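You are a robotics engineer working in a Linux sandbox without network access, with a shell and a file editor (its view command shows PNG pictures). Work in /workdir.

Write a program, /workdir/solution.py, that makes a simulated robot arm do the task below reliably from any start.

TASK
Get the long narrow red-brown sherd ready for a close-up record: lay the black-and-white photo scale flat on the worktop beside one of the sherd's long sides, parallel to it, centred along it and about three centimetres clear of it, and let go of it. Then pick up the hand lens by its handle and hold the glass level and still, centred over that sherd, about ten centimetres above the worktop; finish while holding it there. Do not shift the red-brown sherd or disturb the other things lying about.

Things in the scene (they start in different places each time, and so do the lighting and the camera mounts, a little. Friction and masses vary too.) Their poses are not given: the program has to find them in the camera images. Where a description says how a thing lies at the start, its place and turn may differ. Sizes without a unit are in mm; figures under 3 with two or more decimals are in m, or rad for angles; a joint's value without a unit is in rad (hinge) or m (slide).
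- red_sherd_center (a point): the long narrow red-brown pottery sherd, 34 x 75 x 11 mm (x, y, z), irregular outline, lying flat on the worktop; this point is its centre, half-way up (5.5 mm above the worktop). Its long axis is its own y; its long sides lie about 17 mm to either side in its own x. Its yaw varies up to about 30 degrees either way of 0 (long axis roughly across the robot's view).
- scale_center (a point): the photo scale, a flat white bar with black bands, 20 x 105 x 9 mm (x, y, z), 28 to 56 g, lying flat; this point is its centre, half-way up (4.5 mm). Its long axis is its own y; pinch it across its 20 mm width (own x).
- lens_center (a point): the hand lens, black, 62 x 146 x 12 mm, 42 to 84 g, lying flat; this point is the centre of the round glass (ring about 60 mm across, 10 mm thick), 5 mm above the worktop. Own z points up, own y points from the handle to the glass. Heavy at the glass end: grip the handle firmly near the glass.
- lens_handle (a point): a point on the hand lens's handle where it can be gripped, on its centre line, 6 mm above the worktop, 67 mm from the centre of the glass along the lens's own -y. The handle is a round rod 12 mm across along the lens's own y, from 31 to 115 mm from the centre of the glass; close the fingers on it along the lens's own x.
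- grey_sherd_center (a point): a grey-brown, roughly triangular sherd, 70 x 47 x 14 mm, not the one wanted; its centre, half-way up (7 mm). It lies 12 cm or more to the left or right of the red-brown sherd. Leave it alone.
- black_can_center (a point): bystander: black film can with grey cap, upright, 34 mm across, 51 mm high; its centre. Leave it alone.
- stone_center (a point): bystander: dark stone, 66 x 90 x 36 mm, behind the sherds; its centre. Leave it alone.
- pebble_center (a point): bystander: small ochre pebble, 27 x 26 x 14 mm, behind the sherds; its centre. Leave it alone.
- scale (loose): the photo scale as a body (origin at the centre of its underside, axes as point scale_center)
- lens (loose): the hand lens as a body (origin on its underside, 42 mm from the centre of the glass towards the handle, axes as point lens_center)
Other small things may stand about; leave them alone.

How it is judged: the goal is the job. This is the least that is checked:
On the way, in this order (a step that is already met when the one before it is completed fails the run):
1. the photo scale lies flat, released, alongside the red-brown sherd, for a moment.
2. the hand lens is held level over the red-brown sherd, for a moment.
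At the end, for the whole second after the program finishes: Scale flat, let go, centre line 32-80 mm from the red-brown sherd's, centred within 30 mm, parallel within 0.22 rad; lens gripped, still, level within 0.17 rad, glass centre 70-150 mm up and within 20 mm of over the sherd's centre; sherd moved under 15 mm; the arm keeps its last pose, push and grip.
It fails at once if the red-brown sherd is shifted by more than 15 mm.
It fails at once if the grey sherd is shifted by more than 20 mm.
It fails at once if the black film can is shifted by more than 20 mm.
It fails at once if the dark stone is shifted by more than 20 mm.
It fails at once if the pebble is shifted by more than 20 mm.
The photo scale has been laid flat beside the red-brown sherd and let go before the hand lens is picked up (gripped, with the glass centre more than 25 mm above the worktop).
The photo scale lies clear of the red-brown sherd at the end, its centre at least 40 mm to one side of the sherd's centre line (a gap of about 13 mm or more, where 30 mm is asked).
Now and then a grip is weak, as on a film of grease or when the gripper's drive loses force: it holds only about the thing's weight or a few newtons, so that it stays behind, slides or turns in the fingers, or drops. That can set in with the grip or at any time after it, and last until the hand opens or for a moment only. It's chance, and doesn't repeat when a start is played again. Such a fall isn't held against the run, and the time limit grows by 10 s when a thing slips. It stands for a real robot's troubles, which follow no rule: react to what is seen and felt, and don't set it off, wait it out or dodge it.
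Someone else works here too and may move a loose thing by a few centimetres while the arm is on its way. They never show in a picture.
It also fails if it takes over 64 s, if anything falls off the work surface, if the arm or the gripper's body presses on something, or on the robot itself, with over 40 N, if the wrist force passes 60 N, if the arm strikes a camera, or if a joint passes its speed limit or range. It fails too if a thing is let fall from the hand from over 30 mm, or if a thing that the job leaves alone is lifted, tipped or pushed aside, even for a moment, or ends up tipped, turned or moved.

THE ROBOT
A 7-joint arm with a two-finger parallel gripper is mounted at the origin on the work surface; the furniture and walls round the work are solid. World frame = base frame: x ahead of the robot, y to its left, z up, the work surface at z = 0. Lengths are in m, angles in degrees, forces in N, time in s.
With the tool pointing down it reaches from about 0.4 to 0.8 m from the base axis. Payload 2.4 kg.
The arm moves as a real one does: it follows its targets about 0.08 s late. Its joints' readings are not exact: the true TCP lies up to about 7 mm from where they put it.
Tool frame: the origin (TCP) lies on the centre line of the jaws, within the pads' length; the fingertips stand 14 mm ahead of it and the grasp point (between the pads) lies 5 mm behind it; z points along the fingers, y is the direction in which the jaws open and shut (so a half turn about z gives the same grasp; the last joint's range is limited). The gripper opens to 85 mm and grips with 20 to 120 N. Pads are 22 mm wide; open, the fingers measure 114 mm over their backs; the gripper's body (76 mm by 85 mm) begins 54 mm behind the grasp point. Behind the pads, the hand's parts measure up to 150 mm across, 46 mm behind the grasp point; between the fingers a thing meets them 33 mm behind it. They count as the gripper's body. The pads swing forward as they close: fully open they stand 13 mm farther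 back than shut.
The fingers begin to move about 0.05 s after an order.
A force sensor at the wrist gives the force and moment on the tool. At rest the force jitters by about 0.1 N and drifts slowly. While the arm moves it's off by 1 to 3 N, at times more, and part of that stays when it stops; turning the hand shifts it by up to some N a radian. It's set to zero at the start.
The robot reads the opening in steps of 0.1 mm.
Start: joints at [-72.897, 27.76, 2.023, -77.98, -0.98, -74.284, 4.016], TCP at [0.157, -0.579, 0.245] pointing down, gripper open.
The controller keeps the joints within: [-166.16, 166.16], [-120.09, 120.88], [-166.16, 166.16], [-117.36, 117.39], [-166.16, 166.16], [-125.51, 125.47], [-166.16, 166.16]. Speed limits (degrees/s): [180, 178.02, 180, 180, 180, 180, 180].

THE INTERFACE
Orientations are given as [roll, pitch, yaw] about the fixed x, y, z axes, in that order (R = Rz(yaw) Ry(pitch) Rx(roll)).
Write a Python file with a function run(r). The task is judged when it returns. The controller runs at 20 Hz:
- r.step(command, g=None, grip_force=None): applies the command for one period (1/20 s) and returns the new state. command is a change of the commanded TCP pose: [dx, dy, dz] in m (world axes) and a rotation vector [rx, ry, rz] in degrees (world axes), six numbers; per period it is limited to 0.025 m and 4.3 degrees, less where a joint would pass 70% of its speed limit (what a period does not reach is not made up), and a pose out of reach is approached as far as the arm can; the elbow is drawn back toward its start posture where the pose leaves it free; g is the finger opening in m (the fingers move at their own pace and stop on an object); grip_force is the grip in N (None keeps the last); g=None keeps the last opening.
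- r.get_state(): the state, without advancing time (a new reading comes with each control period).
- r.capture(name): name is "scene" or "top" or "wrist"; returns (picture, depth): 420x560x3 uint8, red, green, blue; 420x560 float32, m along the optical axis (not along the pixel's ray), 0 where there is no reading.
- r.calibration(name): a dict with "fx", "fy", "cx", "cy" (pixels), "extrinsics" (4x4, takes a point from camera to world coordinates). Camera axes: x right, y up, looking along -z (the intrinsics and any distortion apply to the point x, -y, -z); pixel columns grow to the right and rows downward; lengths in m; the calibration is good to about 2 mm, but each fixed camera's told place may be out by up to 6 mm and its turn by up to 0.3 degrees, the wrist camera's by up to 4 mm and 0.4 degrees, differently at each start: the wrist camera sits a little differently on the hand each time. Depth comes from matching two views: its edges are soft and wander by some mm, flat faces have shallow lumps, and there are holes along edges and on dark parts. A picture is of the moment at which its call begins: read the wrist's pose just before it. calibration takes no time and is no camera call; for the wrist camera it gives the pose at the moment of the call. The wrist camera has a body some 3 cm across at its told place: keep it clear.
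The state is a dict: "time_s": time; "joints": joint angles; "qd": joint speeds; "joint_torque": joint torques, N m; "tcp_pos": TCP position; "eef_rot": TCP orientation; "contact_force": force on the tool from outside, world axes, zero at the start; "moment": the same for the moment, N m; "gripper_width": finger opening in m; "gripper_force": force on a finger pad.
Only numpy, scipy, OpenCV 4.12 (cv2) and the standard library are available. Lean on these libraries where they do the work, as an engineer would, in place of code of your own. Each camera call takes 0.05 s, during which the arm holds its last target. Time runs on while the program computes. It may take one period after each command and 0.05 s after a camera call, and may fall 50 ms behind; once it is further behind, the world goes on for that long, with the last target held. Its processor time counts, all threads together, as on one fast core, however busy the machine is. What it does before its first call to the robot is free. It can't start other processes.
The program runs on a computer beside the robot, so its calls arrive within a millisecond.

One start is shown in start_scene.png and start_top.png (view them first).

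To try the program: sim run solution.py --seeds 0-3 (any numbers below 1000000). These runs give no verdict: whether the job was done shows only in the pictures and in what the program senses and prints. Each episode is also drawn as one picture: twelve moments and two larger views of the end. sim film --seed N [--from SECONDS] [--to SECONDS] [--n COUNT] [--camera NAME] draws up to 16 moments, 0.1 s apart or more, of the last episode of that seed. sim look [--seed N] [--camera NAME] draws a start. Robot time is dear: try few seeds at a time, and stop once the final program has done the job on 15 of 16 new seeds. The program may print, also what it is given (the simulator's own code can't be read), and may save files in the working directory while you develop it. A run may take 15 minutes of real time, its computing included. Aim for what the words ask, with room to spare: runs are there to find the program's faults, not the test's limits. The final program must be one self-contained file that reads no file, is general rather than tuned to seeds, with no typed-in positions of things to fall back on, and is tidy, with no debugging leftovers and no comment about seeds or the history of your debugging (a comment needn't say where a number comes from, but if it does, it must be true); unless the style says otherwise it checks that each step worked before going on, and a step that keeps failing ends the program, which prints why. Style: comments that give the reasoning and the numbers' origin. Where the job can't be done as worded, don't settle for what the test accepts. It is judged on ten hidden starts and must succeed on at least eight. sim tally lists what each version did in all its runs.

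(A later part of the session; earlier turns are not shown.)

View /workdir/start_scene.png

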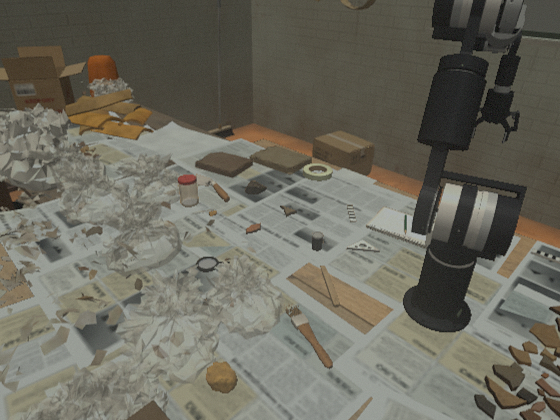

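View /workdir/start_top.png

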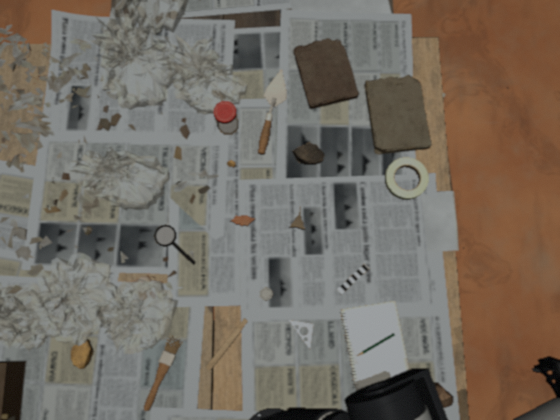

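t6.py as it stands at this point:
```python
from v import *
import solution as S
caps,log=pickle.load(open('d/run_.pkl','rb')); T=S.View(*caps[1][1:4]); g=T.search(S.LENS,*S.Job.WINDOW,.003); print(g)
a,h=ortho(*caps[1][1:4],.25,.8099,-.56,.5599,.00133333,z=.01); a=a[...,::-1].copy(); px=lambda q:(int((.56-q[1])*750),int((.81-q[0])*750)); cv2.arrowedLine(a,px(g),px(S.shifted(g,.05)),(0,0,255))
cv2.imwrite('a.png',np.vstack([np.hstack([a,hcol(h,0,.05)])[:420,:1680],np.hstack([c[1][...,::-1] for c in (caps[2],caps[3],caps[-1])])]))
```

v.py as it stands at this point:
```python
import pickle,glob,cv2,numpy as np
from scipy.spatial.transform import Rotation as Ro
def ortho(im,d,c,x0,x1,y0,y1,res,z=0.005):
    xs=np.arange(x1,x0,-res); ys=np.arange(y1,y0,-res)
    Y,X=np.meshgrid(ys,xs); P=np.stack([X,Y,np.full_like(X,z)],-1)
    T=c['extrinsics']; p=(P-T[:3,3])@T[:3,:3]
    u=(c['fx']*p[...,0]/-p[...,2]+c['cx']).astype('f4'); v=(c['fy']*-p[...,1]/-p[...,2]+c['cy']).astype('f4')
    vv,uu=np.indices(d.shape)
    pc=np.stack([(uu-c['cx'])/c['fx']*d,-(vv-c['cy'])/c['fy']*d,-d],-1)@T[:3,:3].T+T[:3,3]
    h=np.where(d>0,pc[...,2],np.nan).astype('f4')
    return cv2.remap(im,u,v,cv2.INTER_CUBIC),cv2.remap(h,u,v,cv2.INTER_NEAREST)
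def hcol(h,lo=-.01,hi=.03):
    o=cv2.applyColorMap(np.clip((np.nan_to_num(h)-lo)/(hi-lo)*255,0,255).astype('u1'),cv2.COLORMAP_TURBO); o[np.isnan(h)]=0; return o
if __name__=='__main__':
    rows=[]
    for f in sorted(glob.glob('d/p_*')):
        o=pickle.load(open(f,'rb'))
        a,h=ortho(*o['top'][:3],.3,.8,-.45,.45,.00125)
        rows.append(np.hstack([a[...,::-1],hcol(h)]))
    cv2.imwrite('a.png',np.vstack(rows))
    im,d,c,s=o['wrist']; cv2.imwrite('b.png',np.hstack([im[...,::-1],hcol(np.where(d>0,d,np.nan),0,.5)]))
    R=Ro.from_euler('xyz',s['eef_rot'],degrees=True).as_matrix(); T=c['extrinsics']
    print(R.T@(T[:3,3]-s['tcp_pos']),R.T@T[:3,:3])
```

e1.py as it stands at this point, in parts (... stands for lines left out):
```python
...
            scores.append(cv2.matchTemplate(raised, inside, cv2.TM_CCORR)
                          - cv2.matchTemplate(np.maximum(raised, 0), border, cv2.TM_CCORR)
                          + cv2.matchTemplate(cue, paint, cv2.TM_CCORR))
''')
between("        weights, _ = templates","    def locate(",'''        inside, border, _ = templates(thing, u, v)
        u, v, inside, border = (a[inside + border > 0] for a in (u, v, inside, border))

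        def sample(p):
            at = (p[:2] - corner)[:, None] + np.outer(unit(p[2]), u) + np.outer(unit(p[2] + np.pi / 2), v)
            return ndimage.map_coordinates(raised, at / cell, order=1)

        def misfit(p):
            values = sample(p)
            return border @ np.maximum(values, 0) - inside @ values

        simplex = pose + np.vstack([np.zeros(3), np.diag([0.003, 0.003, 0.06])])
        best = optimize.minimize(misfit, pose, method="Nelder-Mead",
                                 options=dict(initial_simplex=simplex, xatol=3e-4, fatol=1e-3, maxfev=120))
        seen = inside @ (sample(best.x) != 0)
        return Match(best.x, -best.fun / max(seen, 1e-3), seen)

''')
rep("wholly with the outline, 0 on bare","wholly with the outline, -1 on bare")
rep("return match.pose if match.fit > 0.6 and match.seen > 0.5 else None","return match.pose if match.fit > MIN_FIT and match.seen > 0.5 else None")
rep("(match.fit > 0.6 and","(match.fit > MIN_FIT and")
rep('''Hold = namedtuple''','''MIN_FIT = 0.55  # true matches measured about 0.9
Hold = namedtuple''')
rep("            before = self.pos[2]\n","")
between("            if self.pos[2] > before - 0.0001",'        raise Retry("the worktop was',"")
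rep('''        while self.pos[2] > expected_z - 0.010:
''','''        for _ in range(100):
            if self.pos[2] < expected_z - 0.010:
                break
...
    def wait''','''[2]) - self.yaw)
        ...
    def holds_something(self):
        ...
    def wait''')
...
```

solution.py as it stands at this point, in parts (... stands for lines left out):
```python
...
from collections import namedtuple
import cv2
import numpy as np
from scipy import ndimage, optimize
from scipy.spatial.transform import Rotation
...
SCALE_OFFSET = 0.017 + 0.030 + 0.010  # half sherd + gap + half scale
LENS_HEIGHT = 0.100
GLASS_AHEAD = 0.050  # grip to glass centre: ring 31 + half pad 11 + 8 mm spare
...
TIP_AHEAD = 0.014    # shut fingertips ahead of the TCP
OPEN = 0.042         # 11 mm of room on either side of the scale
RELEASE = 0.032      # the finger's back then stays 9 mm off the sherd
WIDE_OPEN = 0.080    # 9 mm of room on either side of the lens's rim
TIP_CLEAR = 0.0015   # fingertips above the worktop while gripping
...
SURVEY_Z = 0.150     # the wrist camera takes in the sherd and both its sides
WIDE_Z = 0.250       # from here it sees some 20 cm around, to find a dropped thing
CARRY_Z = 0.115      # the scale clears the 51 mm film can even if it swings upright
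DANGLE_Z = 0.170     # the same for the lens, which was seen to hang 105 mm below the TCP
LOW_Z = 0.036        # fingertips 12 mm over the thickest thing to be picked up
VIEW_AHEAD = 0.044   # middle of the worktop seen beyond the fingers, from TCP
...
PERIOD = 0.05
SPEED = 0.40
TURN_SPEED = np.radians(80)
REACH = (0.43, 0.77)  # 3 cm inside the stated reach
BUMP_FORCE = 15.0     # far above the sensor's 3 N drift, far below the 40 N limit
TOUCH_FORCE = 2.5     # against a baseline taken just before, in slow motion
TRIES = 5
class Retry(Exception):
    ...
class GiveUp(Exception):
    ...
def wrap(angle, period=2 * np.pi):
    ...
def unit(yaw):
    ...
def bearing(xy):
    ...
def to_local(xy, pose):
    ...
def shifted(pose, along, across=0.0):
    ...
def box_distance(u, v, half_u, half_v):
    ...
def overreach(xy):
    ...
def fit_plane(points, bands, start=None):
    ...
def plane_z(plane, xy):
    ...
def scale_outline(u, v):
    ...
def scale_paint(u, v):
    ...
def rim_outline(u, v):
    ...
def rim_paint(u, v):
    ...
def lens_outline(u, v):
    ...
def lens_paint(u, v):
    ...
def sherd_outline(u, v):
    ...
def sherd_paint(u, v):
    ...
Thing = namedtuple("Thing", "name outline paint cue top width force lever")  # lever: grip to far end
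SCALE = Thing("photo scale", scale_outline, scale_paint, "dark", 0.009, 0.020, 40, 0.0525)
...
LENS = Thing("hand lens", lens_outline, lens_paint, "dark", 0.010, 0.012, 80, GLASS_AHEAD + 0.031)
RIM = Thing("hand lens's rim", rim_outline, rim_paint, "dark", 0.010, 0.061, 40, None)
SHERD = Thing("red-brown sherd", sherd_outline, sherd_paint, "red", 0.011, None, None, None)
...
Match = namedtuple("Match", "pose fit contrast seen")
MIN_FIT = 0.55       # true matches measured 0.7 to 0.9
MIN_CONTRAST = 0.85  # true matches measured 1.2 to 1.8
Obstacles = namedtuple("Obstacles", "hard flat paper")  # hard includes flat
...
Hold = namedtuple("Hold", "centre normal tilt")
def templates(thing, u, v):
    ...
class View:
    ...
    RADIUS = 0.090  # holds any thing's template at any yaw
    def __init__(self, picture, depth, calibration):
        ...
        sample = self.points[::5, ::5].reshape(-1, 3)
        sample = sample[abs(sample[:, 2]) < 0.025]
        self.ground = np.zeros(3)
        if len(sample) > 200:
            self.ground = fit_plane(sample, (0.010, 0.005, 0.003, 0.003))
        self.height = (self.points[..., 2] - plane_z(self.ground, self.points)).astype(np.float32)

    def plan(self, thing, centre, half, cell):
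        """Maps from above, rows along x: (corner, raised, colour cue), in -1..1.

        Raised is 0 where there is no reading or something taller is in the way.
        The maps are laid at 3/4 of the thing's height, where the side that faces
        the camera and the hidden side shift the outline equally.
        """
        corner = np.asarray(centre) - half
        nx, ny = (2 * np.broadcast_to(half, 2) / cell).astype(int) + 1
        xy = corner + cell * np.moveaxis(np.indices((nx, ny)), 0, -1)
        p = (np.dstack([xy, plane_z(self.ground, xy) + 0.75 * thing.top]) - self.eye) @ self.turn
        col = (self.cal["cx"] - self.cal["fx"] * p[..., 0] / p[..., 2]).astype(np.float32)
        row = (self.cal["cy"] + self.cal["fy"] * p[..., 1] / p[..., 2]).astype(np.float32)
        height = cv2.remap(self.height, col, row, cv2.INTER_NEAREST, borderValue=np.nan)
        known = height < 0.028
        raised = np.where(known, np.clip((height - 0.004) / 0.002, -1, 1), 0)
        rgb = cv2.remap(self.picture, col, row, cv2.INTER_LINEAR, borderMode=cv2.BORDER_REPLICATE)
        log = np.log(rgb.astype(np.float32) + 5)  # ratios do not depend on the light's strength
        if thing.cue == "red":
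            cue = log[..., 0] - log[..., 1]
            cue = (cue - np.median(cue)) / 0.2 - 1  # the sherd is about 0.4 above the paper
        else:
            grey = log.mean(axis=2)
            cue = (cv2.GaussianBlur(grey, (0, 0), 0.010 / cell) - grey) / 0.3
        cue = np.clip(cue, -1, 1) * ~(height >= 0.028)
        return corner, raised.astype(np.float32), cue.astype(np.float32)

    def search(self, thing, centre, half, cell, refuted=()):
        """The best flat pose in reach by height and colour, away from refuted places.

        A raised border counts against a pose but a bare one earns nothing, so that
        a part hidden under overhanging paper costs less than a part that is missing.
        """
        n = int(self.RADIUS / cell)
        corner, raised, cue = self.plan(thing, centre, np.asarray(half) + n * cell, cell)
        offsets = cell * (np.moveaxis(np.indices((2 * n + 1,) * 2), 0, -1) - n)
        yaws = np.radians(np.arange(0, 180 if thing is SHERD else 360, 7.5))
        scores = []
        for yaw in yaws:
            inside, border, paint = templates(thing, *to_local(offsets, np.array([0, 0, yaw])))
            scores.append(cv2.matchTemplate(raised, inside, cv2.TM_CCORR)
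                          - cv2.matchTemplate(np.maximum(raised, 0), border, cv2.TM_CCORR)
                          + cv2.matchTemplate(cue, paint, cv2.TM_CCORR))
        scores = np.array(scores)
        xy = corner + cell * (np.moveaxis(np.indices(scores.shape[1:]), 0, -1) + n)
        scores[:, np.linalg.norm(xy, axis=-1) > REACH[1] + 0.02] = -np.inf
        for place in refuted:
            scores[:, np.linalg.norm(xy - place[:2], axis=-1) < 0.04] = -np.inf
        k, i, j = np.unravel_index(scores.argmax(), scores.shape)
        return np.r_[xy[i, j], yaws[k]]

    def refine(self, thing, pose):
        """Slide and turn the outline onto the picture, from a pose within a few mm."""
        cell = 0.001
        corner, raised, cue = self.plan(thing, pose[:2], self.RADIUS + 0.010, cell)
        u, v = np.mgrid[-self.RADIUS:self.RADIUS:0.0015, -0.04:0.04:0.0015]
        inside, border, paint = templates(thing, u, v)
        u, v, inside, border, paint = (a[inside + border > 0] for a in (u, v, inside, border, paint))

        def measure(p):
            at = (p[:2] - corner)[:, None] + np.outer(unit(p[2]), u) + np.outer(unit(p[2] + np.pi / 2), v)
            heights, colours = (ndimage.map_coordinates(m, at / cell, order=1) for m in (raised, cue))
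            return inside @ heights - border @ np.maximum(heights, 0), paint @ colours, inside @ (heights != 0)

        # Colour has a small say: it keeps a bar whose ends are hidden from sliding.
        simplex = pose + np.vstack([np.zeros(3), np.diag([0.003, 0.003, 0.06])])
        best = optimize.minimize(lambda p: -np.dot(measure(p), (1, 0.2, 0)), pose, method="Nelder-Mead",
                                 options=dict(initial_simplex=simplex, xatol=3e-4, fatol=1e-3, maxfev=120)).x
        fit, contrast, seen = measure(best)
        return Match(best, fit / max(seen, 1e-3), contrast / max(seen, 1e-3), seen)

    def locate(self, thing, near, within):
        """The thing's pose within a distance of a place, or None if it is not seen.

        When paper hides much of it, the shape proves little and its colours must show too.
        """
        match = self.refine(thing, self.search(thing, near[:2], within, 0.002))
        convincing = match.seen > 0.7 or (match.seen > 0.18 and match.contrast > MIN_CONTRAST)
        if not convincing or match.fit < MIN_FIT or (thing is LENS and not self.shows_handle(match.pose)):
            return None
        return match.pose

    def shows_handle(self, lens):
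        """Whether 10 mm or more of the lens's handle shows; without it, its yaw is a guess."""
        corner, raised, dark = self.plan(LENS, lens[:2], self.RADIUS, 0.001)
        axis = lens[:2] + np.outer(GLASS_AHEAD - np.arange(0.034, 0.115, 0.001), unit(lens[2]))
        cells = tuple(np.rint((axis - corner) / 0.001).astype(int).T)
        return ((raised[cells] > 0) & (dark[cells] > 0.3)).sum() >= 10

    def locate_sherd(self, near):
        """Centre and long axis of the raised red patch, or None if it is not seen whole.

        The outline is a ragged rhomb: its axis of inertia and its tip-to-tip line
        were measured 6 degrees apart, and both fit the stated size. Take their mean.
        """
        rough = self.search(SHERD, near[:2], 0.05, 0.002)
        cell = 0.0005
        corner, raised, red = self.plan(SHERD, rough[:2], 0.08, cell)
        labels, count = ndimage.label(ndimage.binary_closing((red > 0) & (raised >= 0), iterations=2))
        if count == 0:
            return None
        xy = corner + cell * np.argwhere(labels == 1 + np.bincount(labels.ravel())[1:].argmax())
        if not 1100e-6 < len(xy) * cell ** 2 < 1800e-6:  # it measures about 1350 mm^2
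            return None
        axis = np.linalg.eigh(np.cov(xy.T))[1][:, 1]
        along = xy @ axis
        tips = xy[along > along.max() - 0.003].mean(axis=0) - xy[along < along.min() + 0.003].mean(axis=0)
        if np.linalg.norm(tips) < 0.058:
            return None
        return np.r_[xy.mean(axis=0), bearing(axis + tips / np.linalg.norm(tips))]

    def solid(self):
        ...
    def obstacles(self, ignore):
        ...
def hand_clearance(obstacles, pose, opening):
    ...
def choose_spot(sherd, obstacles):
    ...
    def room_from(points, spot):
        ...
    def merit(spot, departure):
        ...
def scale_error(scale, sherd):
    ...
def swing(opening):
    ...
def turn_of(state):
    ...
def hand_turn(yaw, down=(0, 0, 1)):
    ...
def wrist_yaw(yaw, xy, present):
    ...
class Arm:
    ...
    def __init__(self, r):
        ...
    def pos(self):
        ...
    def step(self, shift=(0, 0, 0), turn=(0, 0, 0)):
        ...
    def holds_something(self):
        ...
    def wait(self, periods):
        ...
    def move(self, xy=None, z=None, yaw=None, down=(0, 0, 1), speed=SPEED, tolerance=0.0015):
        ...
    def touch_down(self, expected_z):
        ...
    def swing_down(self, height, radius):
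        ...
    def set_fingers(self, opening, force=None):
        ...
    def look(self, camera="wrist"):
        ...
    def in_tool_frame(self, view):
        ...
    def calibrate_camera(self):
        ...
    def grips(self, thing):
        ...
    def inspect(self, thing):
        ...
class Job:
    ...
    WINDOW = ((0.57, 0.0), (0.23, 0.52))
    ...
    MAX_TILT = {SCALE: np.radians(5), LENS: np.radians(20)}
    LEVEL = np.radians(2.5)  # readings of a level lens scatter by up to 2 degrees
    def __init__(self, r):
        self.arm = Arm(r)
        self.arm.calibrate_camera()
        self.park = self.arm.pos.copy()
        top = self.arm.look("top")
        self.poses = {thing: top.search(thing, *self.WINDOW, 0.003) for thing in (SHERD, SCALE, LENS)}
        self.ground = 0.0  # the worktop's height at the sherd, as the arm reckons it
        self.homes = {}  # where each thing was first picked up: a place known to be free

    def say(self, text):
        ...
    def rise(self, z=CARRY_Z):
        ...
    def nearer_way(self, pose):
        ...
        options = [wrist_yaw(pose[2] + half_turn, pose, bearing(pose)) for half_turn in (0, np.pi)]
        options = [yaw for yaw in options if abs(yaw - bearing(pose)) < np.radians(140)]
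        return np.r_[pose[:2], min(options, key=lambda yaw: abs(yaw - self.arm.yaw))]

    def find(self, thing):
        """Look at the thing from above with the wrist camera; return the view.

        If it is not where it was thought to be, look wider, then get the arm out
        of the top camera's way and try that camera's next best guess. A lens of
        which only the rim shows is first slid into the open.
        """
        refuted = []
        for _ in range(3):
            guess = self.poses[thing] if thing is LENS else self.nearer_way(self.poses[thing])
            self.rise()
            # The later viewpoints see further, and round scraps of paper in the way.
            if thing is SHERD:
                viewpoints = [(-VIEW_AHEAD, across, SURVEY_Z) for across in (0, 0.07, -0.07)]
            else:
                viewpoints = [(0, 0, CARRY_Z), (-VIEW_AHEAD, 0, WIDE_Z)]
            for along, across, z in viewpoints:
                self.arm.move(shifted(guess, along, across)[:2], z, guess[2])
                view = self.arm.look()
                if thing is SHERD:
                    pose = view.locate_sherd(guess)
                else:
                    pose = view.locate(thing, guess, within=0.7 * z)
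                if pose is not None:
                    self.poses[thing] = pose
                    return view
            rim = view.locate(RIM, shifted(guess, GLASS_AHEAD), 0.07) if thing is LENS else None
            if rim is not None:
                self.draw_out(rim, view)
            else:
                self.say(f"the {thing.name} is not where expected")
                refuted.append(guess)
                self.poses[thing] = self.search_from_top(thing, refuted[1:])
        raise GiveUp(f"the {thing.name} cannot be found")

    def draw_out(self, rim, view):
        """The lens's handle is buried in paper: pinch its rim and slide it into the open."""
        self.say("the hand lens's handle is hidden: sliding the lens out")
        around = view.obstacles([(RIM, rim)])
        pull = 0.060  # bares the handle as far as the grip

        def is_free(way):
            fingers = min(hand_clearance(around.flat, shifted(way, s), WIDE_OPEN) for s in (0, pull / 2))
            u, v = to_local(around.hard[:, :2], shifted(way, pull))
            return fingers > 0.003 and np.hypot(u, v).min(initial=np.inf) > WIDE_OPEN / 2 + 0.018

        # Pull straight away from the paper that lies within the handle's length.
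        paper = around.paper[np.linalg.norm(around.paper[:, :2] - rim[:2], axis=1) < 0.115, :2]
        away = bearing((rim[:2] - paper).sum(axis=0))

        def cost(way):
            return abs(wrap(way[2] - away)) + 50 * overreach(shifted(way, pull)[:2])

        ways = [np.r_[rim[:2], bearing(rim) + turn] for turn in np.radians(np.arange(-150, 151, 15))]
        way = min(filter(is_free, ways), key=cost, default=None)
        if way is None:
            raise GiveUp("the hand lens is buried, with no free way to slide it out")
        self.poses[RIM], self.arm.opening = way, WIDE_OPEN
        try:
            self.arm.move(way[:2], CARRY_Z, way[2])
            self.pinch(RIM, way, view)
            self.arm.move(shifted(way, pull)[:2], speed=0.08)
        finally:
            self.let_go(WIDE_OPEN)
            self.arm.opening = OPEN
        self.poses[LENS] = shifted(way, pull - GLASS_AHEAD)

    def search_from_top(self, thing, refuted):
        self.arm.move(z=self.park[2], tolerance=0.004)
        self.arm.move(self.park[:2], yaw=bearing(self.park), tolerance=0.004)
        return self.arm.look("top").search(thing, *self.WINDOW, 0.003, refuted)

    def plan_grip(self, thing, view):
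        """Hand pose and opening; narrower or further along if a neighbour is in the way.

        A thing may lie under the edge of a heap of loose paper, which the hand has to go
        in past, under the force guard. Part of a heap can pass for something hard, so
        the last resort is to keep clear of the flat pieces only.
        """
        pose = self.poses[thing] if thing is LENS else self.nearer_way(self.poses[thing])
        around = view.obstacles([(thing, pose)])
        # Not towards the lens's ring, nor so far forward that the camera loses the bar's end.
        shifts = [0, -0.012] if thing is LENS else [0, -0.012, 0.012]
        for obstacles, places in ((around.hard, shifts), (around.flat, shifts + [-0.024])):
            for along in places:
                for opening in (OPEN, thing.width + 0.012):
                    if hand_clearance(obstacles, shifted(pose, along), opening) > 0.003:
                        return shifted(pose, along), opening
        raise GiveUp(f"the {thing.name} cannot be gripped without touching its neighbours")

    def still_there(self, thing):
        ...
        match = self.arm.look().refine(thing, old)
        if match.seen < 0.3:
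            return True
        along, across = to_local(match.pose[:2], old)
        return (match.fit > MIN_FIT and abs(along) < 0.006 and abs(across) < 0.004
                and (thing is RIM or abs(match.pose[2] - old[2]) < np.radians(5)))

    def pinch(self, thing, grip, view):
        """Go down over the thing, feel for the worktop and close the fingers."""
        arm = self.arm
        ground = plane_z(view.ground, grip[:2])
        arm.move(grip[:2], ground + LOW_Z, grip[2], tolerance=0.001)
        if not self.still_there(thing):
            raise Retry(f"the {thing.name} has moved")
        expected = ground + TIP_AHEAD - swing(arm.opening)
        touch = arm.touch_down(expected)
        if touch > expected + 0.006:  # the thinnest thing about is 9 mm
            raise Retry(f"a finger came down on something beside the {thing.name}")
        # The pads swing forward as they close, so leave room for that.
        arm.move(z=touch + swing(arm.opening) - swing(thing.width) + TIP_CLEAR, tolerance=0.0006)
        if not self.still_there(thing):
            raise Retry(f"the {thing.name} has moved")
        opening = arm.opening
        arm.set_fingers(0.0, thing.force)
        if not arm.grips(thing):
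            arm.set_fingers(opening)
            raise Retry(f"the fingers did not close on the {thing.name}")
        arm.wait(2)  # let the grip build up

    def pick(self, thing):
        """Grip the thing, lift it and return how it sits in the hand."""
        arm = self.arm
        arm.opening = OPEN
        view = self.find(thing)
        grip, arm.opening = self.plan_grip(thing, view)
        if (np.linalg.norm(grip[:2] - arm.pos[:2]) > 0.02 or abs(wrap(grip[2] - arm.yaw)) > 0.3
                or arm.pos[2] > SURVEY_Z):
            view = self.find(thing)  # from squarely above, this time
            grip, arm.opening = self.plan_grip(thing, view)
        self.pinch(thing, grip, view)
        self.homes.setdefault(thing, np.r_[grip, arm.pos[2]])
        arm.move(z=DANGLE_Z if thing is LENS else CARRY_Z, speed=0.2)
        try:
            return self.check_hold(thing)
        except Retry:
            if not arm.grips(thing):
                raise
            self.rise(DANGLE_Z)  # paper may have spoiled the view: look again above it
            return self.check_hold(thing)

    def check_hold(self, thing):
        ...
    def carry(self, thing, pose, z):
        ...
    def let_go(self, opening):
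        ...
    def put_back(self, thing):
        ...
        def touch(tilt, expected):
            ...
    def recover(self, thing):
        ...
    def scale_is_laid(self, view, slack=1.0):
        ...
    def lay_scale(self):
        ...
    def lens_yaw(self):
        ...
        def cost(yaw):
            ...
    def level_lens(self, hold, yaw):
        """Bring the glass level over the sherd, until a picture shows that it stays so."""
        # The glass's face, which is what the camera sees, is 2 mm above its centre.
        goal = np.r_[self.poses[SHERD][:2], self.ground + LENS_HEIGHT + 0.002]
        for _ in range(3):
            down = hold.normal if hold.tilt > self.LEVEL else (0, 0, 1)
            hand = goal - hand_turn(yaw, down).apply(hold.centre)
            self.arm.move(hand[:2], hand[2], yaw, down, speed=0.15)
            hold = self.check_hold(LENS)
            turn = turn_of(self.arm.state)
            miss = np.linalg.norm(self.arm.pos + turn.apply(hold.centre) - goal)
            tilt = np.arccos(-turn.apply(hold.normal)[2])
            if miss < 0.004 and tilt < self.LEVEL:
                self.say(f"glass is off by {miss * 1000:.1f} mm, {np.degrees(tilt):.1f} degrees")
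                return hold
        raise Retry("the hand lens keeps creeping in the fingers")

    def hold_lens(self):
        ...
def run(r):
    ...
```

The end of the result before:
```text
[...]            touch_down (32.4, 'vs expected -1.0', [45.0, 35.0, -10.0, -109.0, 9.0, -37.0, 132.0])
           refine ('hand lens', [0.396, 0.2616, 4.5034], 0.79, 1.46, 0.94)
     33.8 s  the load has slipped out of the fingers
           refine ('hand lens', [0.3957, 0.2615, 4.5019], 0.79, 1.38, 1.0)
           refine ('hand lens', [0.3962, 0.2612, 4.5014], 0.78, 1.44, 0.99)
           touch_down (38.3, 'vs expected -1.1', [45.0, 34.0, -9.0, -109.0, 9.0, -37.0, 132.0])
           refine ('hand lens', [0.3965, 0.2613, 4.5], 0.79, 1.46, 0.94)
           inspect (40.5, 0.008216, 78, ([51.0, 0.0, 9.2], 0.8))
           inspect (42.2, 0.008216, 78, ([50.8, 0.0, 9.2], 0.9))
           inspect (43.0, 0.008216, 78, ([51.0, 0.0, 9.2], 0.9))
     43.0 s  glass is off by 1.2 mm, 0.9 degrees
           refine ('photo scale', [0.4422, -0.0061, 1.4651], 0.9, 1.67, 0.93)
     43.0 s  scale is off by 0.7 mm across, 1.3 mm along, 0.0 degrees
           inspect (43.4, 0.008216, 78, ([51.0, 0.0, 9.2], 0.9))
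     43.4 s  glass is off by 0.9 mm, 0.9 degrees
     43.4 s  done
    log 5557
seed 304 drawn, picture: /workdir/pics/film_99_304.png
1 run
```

```bash
cd /workdir; sed -i 's/^MIN_CONTRAST = .*/MIN_CONTRAST = 0.75  # true matches measured 0.9 to 1.8/' solution.py; awk 'length>112' solution.py; md5sum solution.py; sim run solution.py --seeds 400-407 | grep -v -e printed -e drawn
```

```text
fbe6c3418a00da84a2bc3a52050b14c4  solution.py
seed 400: ran (30.72 s, 0.92 s of it while the program computed)
  peaks (forces smoothed over 0.04 s; joint_speed as a share of its limit): {'wrist_N': 11.04, 'joint_speed': 0.31}
     15.2 s  scale is off by 0.6 mm across, 2.7 mm along, 0.2 degrees
     28.9 s  glass is off by 1.0 mm, 0.4 degrees
     29.0 s  scale is off by 0.0 mm across, 2.6 mm along, 0.1 degrees
     29.4 s  glass is off by 1.1 mm, 0.4 degrees
     29.4 s  done
seed 401: ran (40.83 s, 1.98 s of it while the program computed)
  peaks (forces smoothed over 0.04 s; joint_speed as a share of its limit): {'wrist_N': 9.32, 'joint_speed': 0.73}; upsets: ['scale was moved 19 mm at 2.4 s']
     15.9 s  scale is off by 0.0 mm across, 0.2 mm along, 0.5 degrees
     18.5 s  the hand lens's handle is hidden: sliding the lens out
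     28.8 s  the hand lens's handle is hidden: sliding the lens out
     39.2 s  the hand lens's handle is hidden: sliding the lens out
     39.2 s  stopped: the hand lens is buried, with no free way to slide it out
seed 402: ran (33.06 s, 1.01 s of it while the program computed)
  peaks (forces smoothed over 0.04 s; joint_speed as a share of its limit): {'wrist_N': 12.34, 'joint_speed': 0.44}; upsets: ['scale was moved 20 mm at 1.6 s']
     15.3 s  scale is off by 1.0 mm across, 0.0 mm along, 0.0 degrees
     31.3 s  glass is off by 1.5 mm, 0.2 degrees
     31.3 s  scale is off by 0.3 mm across, 0.1 mm along, 0.1 degrees
     31.7 s  glass is off by 1.1 mm, 0.3 degrees
     31.7 s  done
seed 403: ran (30.66 s, 1.06 s of it while the program computed)
  peaks (forces smoothed over 0.04 s; joint_speed as a share of its limit): {'wrist_N': 11.5, 'joint_speed': 0.3}; upsets: ['scale was moved 28 mm at 5.5 s']
     19.1 s  scale is off by 0.9 mm across, 0.4 mm along, 0.3 degrees
     28.9 s  glass is off by 1.3 mm, 0.5 degrees
     28.9 s  scale is off by 1.3 mm across, 0.3 mm along, 0.0 degrees
     29.3 s  glass is off by 0.4 mm, 0.5 degrees
     29.3 s  done
seed 404: ran (29.17 s, 1.02 s of it while the program computed)
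  peaks (forces smoothed over 0.04 s; joint_speed as a share of its limit): {'wrist_N': 11.84, 'joint_speed': 0.41}; upsets: ['scale was moved 27 mm at 5.6 s']
     18.6 s  scale is off by 1.0 mm across, 0.2 mm along, 0.1 degrees
     27.4 s  glass is off by 1.0 mm, 1.0 degrees
     27.4 s  scale is off by 0.1 mm across, 0.5 mm along, 0.1 degrees
     27.8 s  glass is off by 0.6 mm, 0.6 degrees
     27.8 s  done
seed 405: ran (30.67 s, 0.82 s of it while the program computed)
  peaks (forces smoothed over 0.04 s; joint_speed as a share of its limit): {'wrist_N': 12.95, 'joint_speed': 0.36}
     17.0 s  scale is off by 0.3 mm across, 2.1 mm along, 0.2 degrees
     28.9 s  glass is off by 0.8 mm, 0.3 degrees
     29.0 s  scale is off by 2.5 mm across, 0.7 mm along, 0.4 degrees
     29.3 s  glass is off by 1.2 mm, 0.6 degrees
     29.3 s  done
seed 406: ran (33.28 s, 0.83 s of it while the program computed)
  peaks (forces smoothed over 0.04 s; joint_speed as a share of its limit): {'wrist_N': 15.02, 'joint_speed': 0.48}
     15.7 s  scale is off by 0.9 mm across, 0.4 mm along, 0.4 degrees
     31.5 s  glass is off by 1.0 mm, 0.4 degrees
     31.6 s  scale is off by 0.0 mm across, 0.1 mm along, 0.7 degrees
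     31.9 s  glass is off by 0.3 mm, 0.5 degrees
     31.9 s  done
seed 407: ran (28.92 s, 0.82 s of it while the program computed)
  peaks (forces smoothed over 0.04 s; joint_speed as a share of its limit): {'wrist_N': 11.96, 'joint_speed': 0.36}
     17.6 s  scale is off by 0.1 mm across, 0.2 mm along, 0.2 degrees
     26.9 s  glass is off by 1.6 mm, 0.2 degrees
     27.0 s  scale is off by 0.6 mm across, 0.2 mm along, 0.1 degrees
     27.6 s  glass is off by 1.3 mm, 0.1 degrees
     27.6 s  done
8 run
```

```bash
cd /workdir; (cat solution.py devtail.py; cat <<'E'
def _stop(self,*a): raise GiveUp('probe')
Job.draw_out=_stop
Job.lay_scale=lambda s:None
E
) > dev2.py; sim run dev2.py --seeds 401 | tee o.txt; k=$(grep ' log ' o.txt | awk '{print $2}'); sed -i "s/run_[0-9]*/run_$k/; s/^cv2.imwrite.*/W=[S.View(*c[1:4]) for c in caps[2:4]]; cv2.imwrite('a.png',np.vstack([np.hstack([w.picture[...,::-1],hcol(w.height,0,.03)]) for w in W]))/" t6.py; python3 t6.py
```

View /workdir/a.png

View /workdir/pics/film_100_401.png

```text
seed 401: ran (7.22 s, 0.67 s of it while the program computed)
  peaks (forces smoothed over 0.04 s; joint_speed as a share of its limit): {'wrist_N': 2.47, 'joint_speed': 0.73}; upsets: ['scale was moved 19 mm at 2.7 s']
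  printed:
           calibrate_camera [ 1.7 -1.3  3. ]
           refine ('hand lens', [0.7537, -0.1236, 4.7382], 0.49, 0.15, 0.73)
           refine ('hand lens', [0.7465, -0.2237, 1.4182], 0.34, 0.25, 0.72)
           refine ("hand lens's rim", [0.7534, -0.1739, -0.007], 0.68, 0.34, 0.75)
      5.5 s  stopped: probe
    log 93410
seed 401 drawn, picture: /workdir/pics/film_108_401.png
1 run
[ 0.778     -0.133      4.1887902]
```

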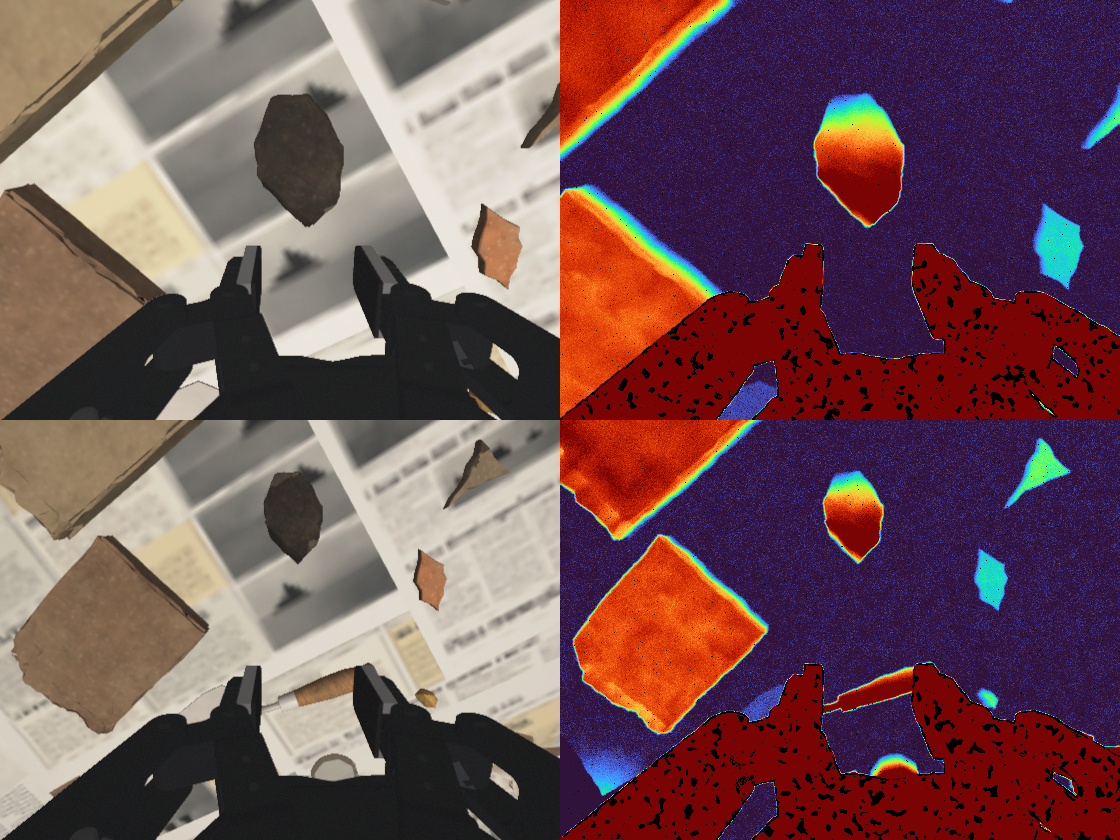

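```text
The path /workdir/pics/film_100_401.png does not exist. Please provide a valid path.
```

```bash
cd /workdir; ls pics/*401*; python3 - <<'E'
from v import *
caps,log=pickle.load(open('d/run_93410.pkl','rb'))
a,h=ortho(*caps[1][1:4],.25,.8099,-.56,.5599,.001,z=.01)
cv2.imwrite('a.png',np.vstack([a[...,::-1],hcol(h,0,.05)]))
E
cp $(ls pics/film_*_401.png | sort -t_ -k2 -n | head -1) b.png
```

View /workdir/a.png

View /workdir/b.png

```text
pics/film_107_401.png
pics/film_108_401.png
```

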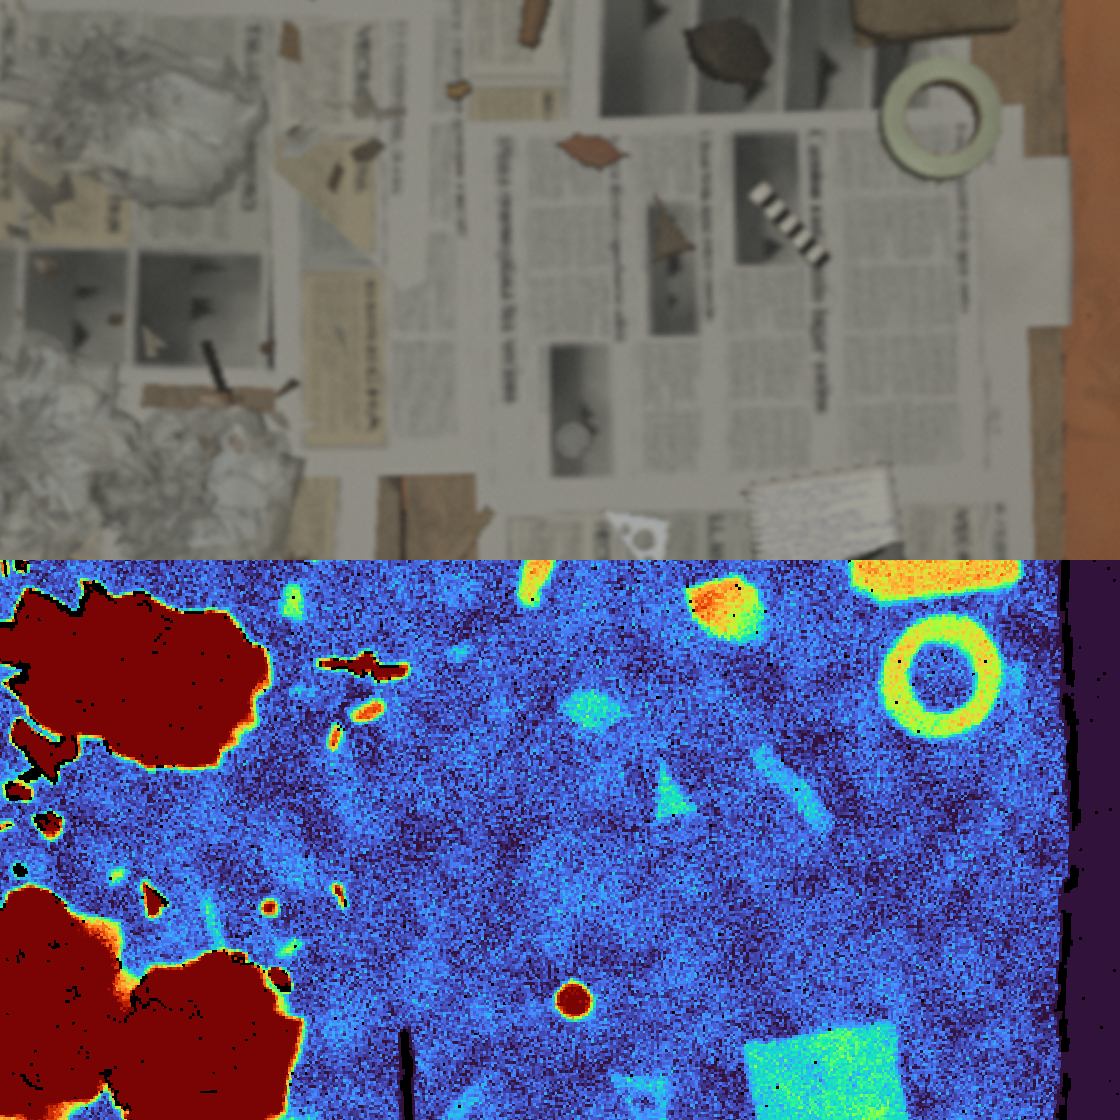

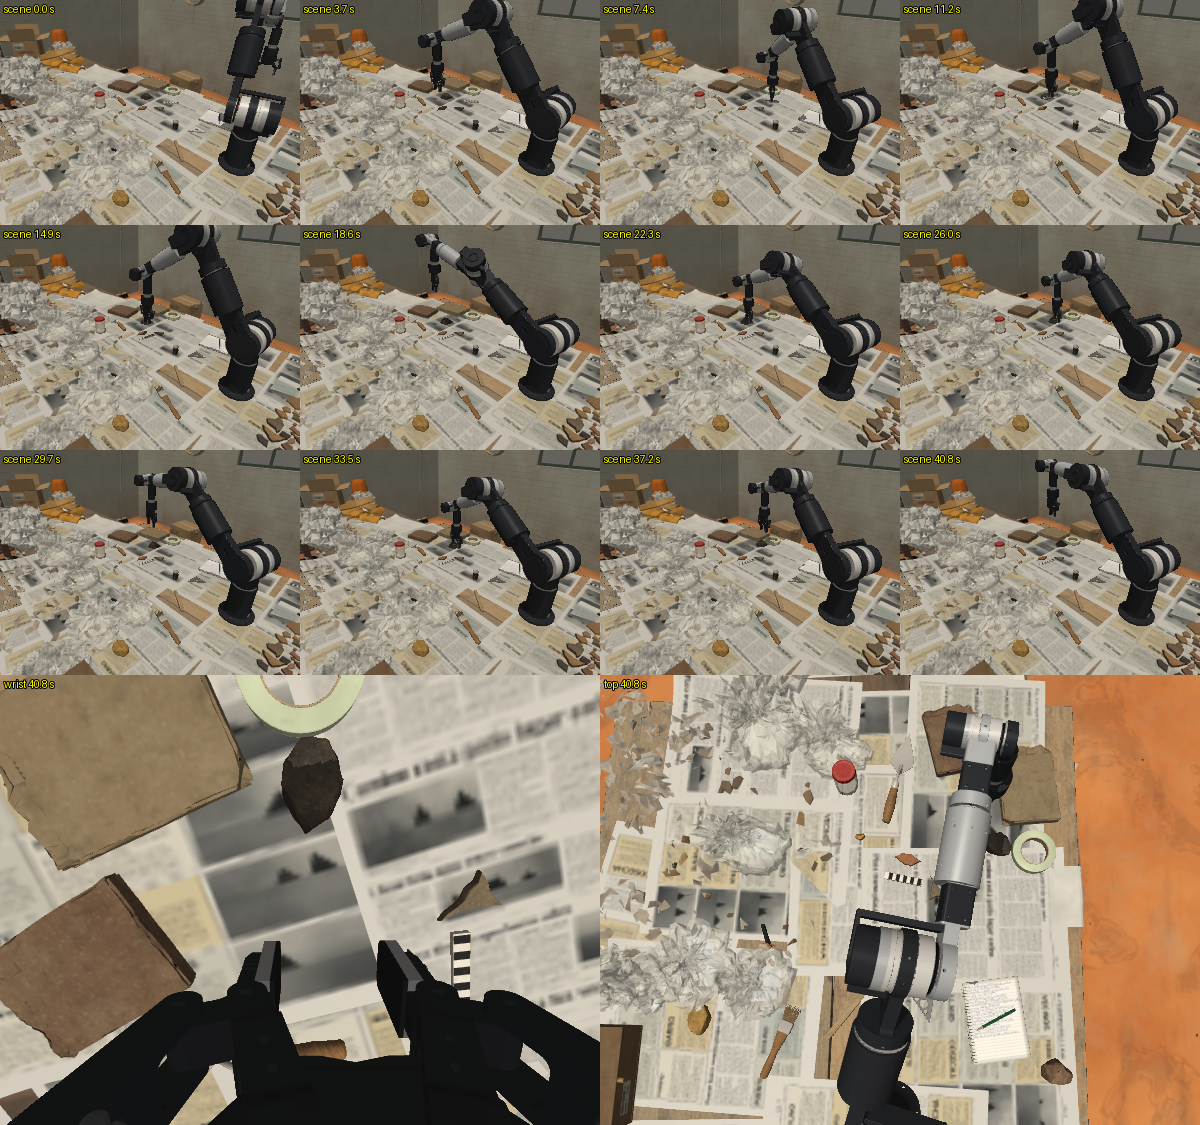

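```bash
cd /workdir; cat > e12.py <<'E'
exec(open('ed.py').read())
rep('''    def plan(self, thing, centre, half, cell):
        """Maps from above, rows along x: (corner, raised, colour cue), in -1..1.

        Raised is 0 where there is no reading or something taller is in the way.''','''    def plan(self, thing, centre, half, cell):
        """Maps from above, rows along x: (corner, raised, colour cue, height).

        Raised and the cue run from -1 to 1. Raised is 0 where there is no reading,
        and both are 0 where something taller is in the way.''')
rep("return corner, raised.astype(np.float32), cue.astype(np.float32)","return corner, raised.astype(np.float32), cue.astype(np.float32), height")
rep("corner, raised, cue = self.plan(thing, centre, np.asarray(half) + n * cell, cell)\n",'''corner, raised, cue, height = self.plan(thing, centre, np.asarray(half) + n * cell, cell)
        # A heap of paper may well cover a thing; the stone (36 mm) or the like cannot.
        likely = np.select([height > 0.045, height > 0.020], [0.3, -0.5], raised).astype(np.float32)
''')
rep("cv2.matchTemplate(raised, inside,","cv2.matchTemplate(likely, inside,")
rep("corner, raised, cue = self.plan(thing, pose[:2]","corner, raised, cue, _ = self.plan(thing, pose[:2]")
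rep("corner, raised, dark = self","corner, raised, dark, _ = self")
rep("corner, raised, red = self","corner, raised, red, _ = self")
between("        def measure(p):","    def locate(",'''        def sample(p):
            at = (p[:2] - corner)[:, None] + np.outer(unit(p[2]), u) + np.outer(unit(p[2] + np.pi / 2), v)
            return [ndimage.map_coordinates(m, at / cell, order=1) for m in (raised, cue)]

        def fit(heights):
            return inside @ heights - border @ np.maximum(heights, 0)

        def misfit(p):
            heights, colours = sample(p)
            return -fit(heights) - 0.2 * paint @ colours  # colour pins a bar whose ends are hidden

        simplex = pose + np.vstack([np.zeros(3), np.diag([0.003, 0.003, 0.06])])
        best = optimize.minimize(misfit, pose, method="Nelder-Mead",
                                 options=dict(initial_simplex=simplex, xatol=3e-4, fatol=1e-3, maxfev=120)).x
        heights, colours = sample(best)
        shown = heights != 0
        painted, plain = colours[shown & (paint > 0)], colours[shown & (paint < 0)]
        contrast = painted.mean() - plain.mean() if painted.size and plain.size else 0.0
        return Match(best, fit(heights) / max(inside @ shown, 1e-3), contrast, inside @ shown)

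''')
between('        """The thing\'s pose within a distance',"    def shows_handle",'''        """The thing's pose within a distance of a place, or None if it is not seen.

        Shape and colours must both agree, over at least an eighth of it: for the lens,
        that is half of its handle.
        """
        match = self.refine(thing, self.search(thing, near[:2], within, 0.002))
        if match.seen < 0.125 or match.fit < MIN_FIT or match.contrast < MIN_CONTRAST:
            return None
        return None if thing is LENS and not self.shows_handle(match.pose) else match.pose

''')
rep('''            rim = view.locate(RIM, shifted(guess, GLASS_AHEAD), 0.07) if thing is LENS else None
''','''            rim = view.locate_buried_rim(shifted(guess, GLASS_AHEAD)) if thing is LENS else None
''')
rep('''    def locate_sherd(''','''    def locate_buried_rim(self, near):
        """The lens's rim at the edge of a heap of paper, or None.

        A disc alone is easily mistaken (the stone is as wide), so there must be paper
        at hand to hide the rest, and nothing hard within it that is taller than the lens.
        """
        rim = self.locate(RIM, near, 0.07)
        if rim is None:
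            return None
        around = self.obstacles([])
        paper, hard = (p[rim_outline(*to_local(p[:, :2], rim)) < margin]
                       for p, margin in ((around.paper, 0.020), (around.hard, -0.005)))
        return rim if len(paper) > 20 and np.sum(hard[:, 2] > 0.016) <= 0.2 * len(hard) else None

    def locate_sherd(''')
rep("viewpoints = [(0, 0, CARRY_Z), (-VIEW_AHEAD, 0, WIDE_Z)]","viewpoints = [(0, 0, CARRY_Z), (-0.100, 0, SURVEY_Z), (-VIEW_AHEAD, 0, WIDE_Z)]")
rep("self.search_from_top(thing, refuted[1:])","self.search_from_top(thing, refuted)")
between("    def search_from_top","    def plan_grip",'''    def search_from_top(self, thing, refuted):
        """The top camera's next best guess, from a new picture if the thing has been handled."""
        if thing in self.homes and len(refuted) == 1:
            self.arm.move(z=self.park[2], tolerance=0.004)
            self.arm.move(self.park[:2], yaw=bearing(self.park), tolerance=0.004)
            self.top, refuted = self.arm.look("top"), ()
        return self.top.search(thing, *self.WINDOW, 0.003, refuted)

''')
rep('''        top = self.arm.look("top")
        self.poses = {thing: top.search(thing, *self.WINDOW, 0.003) for thing in (SHERD, SCALE, LENS)}''','''        self.top = self.arm.look("top")
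        self.poses = {thing: self.top.search(thing, *self.WINDOW, 0.003) for thing in (SHERD, SCALE, LENS)}''')
rep('''look wider, then get the arm out
        of the top camera's way and try that camera's next best guess. A lens of
        which only the rim shows is first slid into the open.''','''look from elsewhere, then try the top
        camera's next best guess. A lens of which only the rim shows is first slid
        into the open.''')
rep('''        for _ in range(3):
            guess =''','''        for _ in range(4):
            guess =''')
rep('''            self.arm.move(way[:2], CARRY_Z, way[2])
''','')
rep('''        ground = plane_z(view.ground, grip[:2])
''','''        ground = plane_z(view.ground, grip[:2])
        if not self.is_above(grip):
            arm.move(grip[:2], CARRY_Z, grip[2])
''')
rep('''        if (np.linalg.norm(grip[:2] - arm.pos[:2]) > 0.02 or abs(wrap(grip[2] - arm.yaw)) > 0.3
                or arm.pos[2] > SURVEY_Z):''','''        if not self.is_above(grip):''')
rep('''    def pinch(''','''    def is_above(self, grip):
        """Whether the hand can go straight down to the grip from where it is."""
        return (np.linalg.norm(grip[:2] - self.arm.pos[:2]) < 0.02 and abs(wrap(grip[2] - self.arm.yaw)) < 0.3
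                and self.arm.pos[2] < CARRY_Z + 0.01)

    def pinch(''')
open('solution.py','w').write(s)
E
python3 e12.py; cat > t8.py <<'E'
import pickle,glob,numpy as np,solution as S,sol_v1 as O
# top-camera margins
last=[]; am=np.unravel_index
import cv2
def best(V,t,ref=()):
    import sys
    out={}
    def tr(fr,ev,arg):
        if ev=='return' and fr.f_code.co_name=='search': out['s']=fr.f_locals['scores'].max()
    sys.setprofile(tr); p=V.search(t,*S.Job.WINDOW,.003,ref); sys.setprofile(None); return p,out['s']
M={t.name:[] for t in (S.SHERD,S.SCALE,S.LENS)}
for f in sorted(glob.glob('d/p_*')+glob.glob('old/p_*')+glob.glob('d/run_*')):
    o=pickle.load(open(f,'rb')); c=o['top'][:3] if isinstance(o,dict) else o[0][1][1:4]; V=S.View(*c); U=O.View(*c)
    for t,to in ((S.SHERD,O.SHERD),(S.SCALE,O.SCALE),(S.LENS,O.LENS)):
        p,s=best(V,t); q,s2=best(V,t,[S.shifted(p,a,b) for a in (-.06,0,.06,.12) for b in (-.05,0,.05)]); po=U.search(to,*S.Job.WINDOW,.003); M[t.name].append((s,s2))
        if s-s2<.5 or np.linalg.norm(p[:2]-po[:2])>.012: print(f,t.name,p.round(3),round(s,2),'next',q.round(3),round(s2,2),'old',po.round(3))
for k,v in M.items(): print(k,len(v),np.percentile(v,[0,50,100],axis=0).round(2).T.tolist())
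# wrist acceptance
for f in sorted(glob.glob('d/run_*')):
    caps,log=pickle.load(open(f,'rb')); T=S.View(*caps[1][1:4]); g={t:T.search(t,*S.Job.WINDOW,.003) for t in (S.SCALE,S.LENS)}; out=[]
    for n,im,d,c,st in caps[2:]:
        if n=='wrist' and st['tcp_pos'][2]>.1 and st['gripper_width']>.03:
            W=S.View(im,d,c)
            for t in (S.SCALE,S.LENS,S.RIM):
                m=W.refine(t,W.search(t,st['tcp_pos'][:2],.12,.002))
                if m.fit>.55 and m.seen>.125: out.append('%s(%.2f,%.2f) %.2f %.2f %.2f%s'%(t.name[-4:],*m.pose[:2],*m[1:],' RIM!' if t is S.RIM and W.locate_buried_rim(m.pose) is not None else ''))
    print(f[6:-4],' | '.join(out))
E
python3 t8.py
```

```text
d/p_71307.pkl photo scale [0.37  0.296 3.272] 0.45 next [ 0.409 -0.232  2.618] 0.32 old [0.373 0.281 3.665]
d/p_77157.pkl photo scale [0.457 0.431 2.225] 0.78 next [ 0.565 -0.244  4.058] 0.46 old [0.457 0.431 2.225]
d/run_10990.pkl photo scale [0.397 0.395 4.058] 0.69 next [ 0.538 -0.187  3.272] 0.38 old [0.43  0.434 0.916]
d/run_39591.pkl hand lens [0.475 0.317 1.309] 0.81 next [0.388 0.311 2.356] 0.36 old [0.475 0.317 1.309]
d/run_45918.pkl hand lens [0.433 0.338 0.654] 0.79 next [0.349 0.515 2.88 ] 0.31 old [0.433 0.338 0.654]
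d/run_5557.pkl hand lens [0.367 0.32  4.712] 0.5 next [0.346 0.503 0.785] 0.31 old [0.367 0.32  4.712]
d/run_70221.pkl photo scale [0.37  0.296 3.272] 0.48 next [ 0.448 -0.262  5.629] 0.38 old [0.373 0.284 3.534]
d/run_93410.pkl hand lens [0.415 0.338 3.403] 0.6 next [0.346 0.491 0.654] 0.31 old [ 0.778 -0.133  4.189]
old/p_48831.pkl hand lens [0.43  0.341 0.524] 0.8 next [0.364 0.41  4.712] 0.31 old [0.43  0.341 0.524]
red-brown sherd 59 [[1.31, 1.71, 2.11], [0.48, 0.55, 0.84]]
photo scale 59 [[0.45, 1.61, 1.9], [0.31, 0.39, 0.64]]
hand lens 59 [[0.5, 1.25, 1.61], [0.3, 0.35, 0.43]]
10990 cale(0.38,0.39) 0.79 1.41 0.46 | cale(0.39,0.40) 0.82 1.63 0.46 | cale(0.52,0.01) 0.89 1.73 1.00 | lens(0.52,-0.18) 0.77 1.45 1.00 |  rim(0.47,-0.18) 0.69 1.37 1.00 | lens(0.52,-0.17) 0.77 1.47 1.00 |  rim(0.47,-0.18) 0.70 1.38 1.00
12572 cale(0.49,-0.17) 0.88 1.79 1.00 | cale(0.52,0.02) 0.90 1.83 1.00 | lens(0.59,0.35) 0.76 1.54 0.87 |  rim(0.54,0.33) 0.71 1.49 1.00
19156 cale(0.49,-0.36) 0.66 1.52 0.99 | cale(0.48,-0.10) 0.90 1.76 1.00 | lens(0.53,0.33) 0.78 1.49 1.00 |  rim(0.53,0.37) 0.72 1.37 1.00 | cale(0.48,-0.10) 0.90 1.80 1.00 | lens(0.46,0.04) 0.76 1.43 0.88 |  rim(0.49,-0.00) 0.69 1.35 1.00 | lens(0.46,0.04) 0.77 1.50 1.00 |  rim(0.49,-0.00) 0.70 1.38 1.00 | lens(0.46,0.04) 0.75 1.50 0.99 |  rim(0.49,-0.00) 0.71 1.39 1.00
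20117 cale(0.52,-0.36) 0.85 1.31 0.81 | cale(0.52,-0.36) 0.85 1.35 0.97 | cale(0.50,0.16) 0.88 1.69 1.00 | cale(0.51,0.17) 0.74 1.41 0.29 | lens(0.42,0.24) 0.79 1.52 0.79 |  rim(0.37,0.26) 0.78 1.43 0.73 RIM!
36840 cale(0.56,0.41) 0.89 1.78 1.00 | cale(0.56,0.41) 0.88 1.75 1.00 | cale(0.56,0.10) 0.89 1.69 1.00 | lens(0.47,-0.28) 0.76 1.62 0.99 |  rim(0.42,-0.26) 0.70 1.54 1.00
39591 cale(0.48,-0.22) 0.90 1.80 1.00 | cale(0.48,-0.22) 0.89 1.68 0.92 | cale(0.48,-0.22) 0.88 1.71 0.99 | cale(0.55,-0.14) 0.89 1.74 1.00 | lens(0.47,0.32) 0.77 1.46 0.97 |  rim(0.49,0.37) 0.71 1.38 1.00 RIM!
40084 cale(0.55,0.25) 0.88 1.73 0.99 | cale(0.53,-0.01) 0.91 1.79 1.00 | lens(0.56,-0.26) 0.75 1.60 1.00 |  rim(0.51,-0.26) 0.68 1.51 1.00
42029 lens(0.49,0.35) 0.80 1.64 0.31 | cale(0.53,-0.33) 0.88 1.57 0.99 | cale(0.53,-0.33) 0.89 1.67 1.00 | cale(0.49,0.18) 0.89 1.61 1.00 | lens(0.49,0.36) 0.80 1.73 0.26 | lens(0.49,0.36) 0.76 1.43 1.00 |  rim(0.50,0.40) 0.69 1.30 1.00 RIM!
45918 cale(0.53,-0.33) 0.90 1.50 1.00 | cale(0.55,0.07) 0.90 1.72 1.00 | lens(0.43,0.34) 0.75 1.29 0.83 |  rim(0.47,0.37) 0.72 1.26 0.89 RIM! | lens(0.42,0.34) 0.75 1.31 0.82 |  rim(0.46,0.37) 0.72 1.30 0.89 RIM!
53677 cale(0.61,-0.27) 0.89 1.43 1.00 | cale(0.58,-0.10) 0.90 1.69 1.00 | lens(0.55,0.22) 0.78 1.42 0.99 |  rim(0.50,0.23) 0.70 1.26 0.98 RIM! | cale(0.58,-0.10) 0.90 1.59 1.00 | lens(0.67,-0.13) 0.78 1.39 1.00 |  rim(0.65,-0.09) 0.63 1.23 1.00 | cale(0.58,-0.10) 0.90 1.54 1.00 | lens(0.67,-0.13) 0.79 1.36 1.00 |  rim(0.65,-0.09) 0.64 1.17 1.00
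54496 cale(0.50,0.33) 0.87 1.51 1.00 | cale(0.63,0.05) 0.89 1.77 1.00 | lens(0.49,-0.33) 0.75 1.59 1.00 |  rim(0.50,-0.28) 0.69 1.49 1.00 | lens(0.48,-0.35) 0.74 1.62 1.00 |  rim(0.50,-0.30) 0.68 1.53 1.00
5557 cale(0.42,-0.38) 0.90 1.37 1.00 | cale(0.44,-0.01) 0.90 1.57 1.00 | lens(0.36,0.31) 0.80 1.21 0.43 |  rim(0.37,0.27) 0.79 1.22 0.58 | lens(0.32,0.27) 0.77 1.09 0.40 |  rim(0.37,0.26) 0.76 1.12 0.54 RIM! | lens(0.40,0.26) 0.80 1.40 1.00 |  rim(0.39,0.21) 0.75 1.36 1.00 | lens(0.40,0.26) 0.79 1.39 1.00 |  rim(0.39,0.21) 0.72 1.35 1.00 | lens(0.40,0.26) 0.79 1.39 1.00 |  rim(0.39,0.21) 0.73 1.35 1.00
70221 cale(0.37,0.30) 0.77 1.52 0.25 | cale(0.37,0.30) 0.82 1.60 0.26 | cale(0.56,-0.16) 0.90 1.71 1.00 | cale(0.56,-0.19) 0.55 1.41 0.84 | lens(0.44,-0.25) 0.78 1.52 1.00 |  rim(0.40,-0.22) 0.70 1.45 1.00
81013 lens(0.46,0.18) 0.81 1.56 0.92 |  rim(0.48,0.22) 0.72 1.45 0.90 | cale(0.56,-0.30) 0.89 1.79 1.00 | cale(0.56,-0.30) 0.89 1.76 1.00 | cale(0.60,0.18) 0.90 1.75 1.00 | lens(0.46,0.18) 0.81 1.53 0.94 |  rim(0.48,0.22) 0.71 1.40 0.93 | lens(0.46,0.18) 0.78 1.46 0.96 |  rim(0.48,0.22) 0.71 1.33 0.95 RIM!
88279 lens(0.46,0.29) 0.73 1.43 0.93 |  rim(0.51,0.29) 0.76 1.49 0.97 | cale(0.57,-0.19) 0.89 1.60 1.00 | cale(0.60,0.19) 0.90 1.74 1.00 | lens(0.46,0.29) 0.72 1.48 0.91 |  rim(0.51,0.29) 0.76 1.53 0.94 | lens(0.46,0.29) 0.71 1.35 0.94 |  rim(0.51,0.29) 0.71 1.41 1.00
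93410  rim(0.75,-0.18) 0.69 0.36 0.75
```

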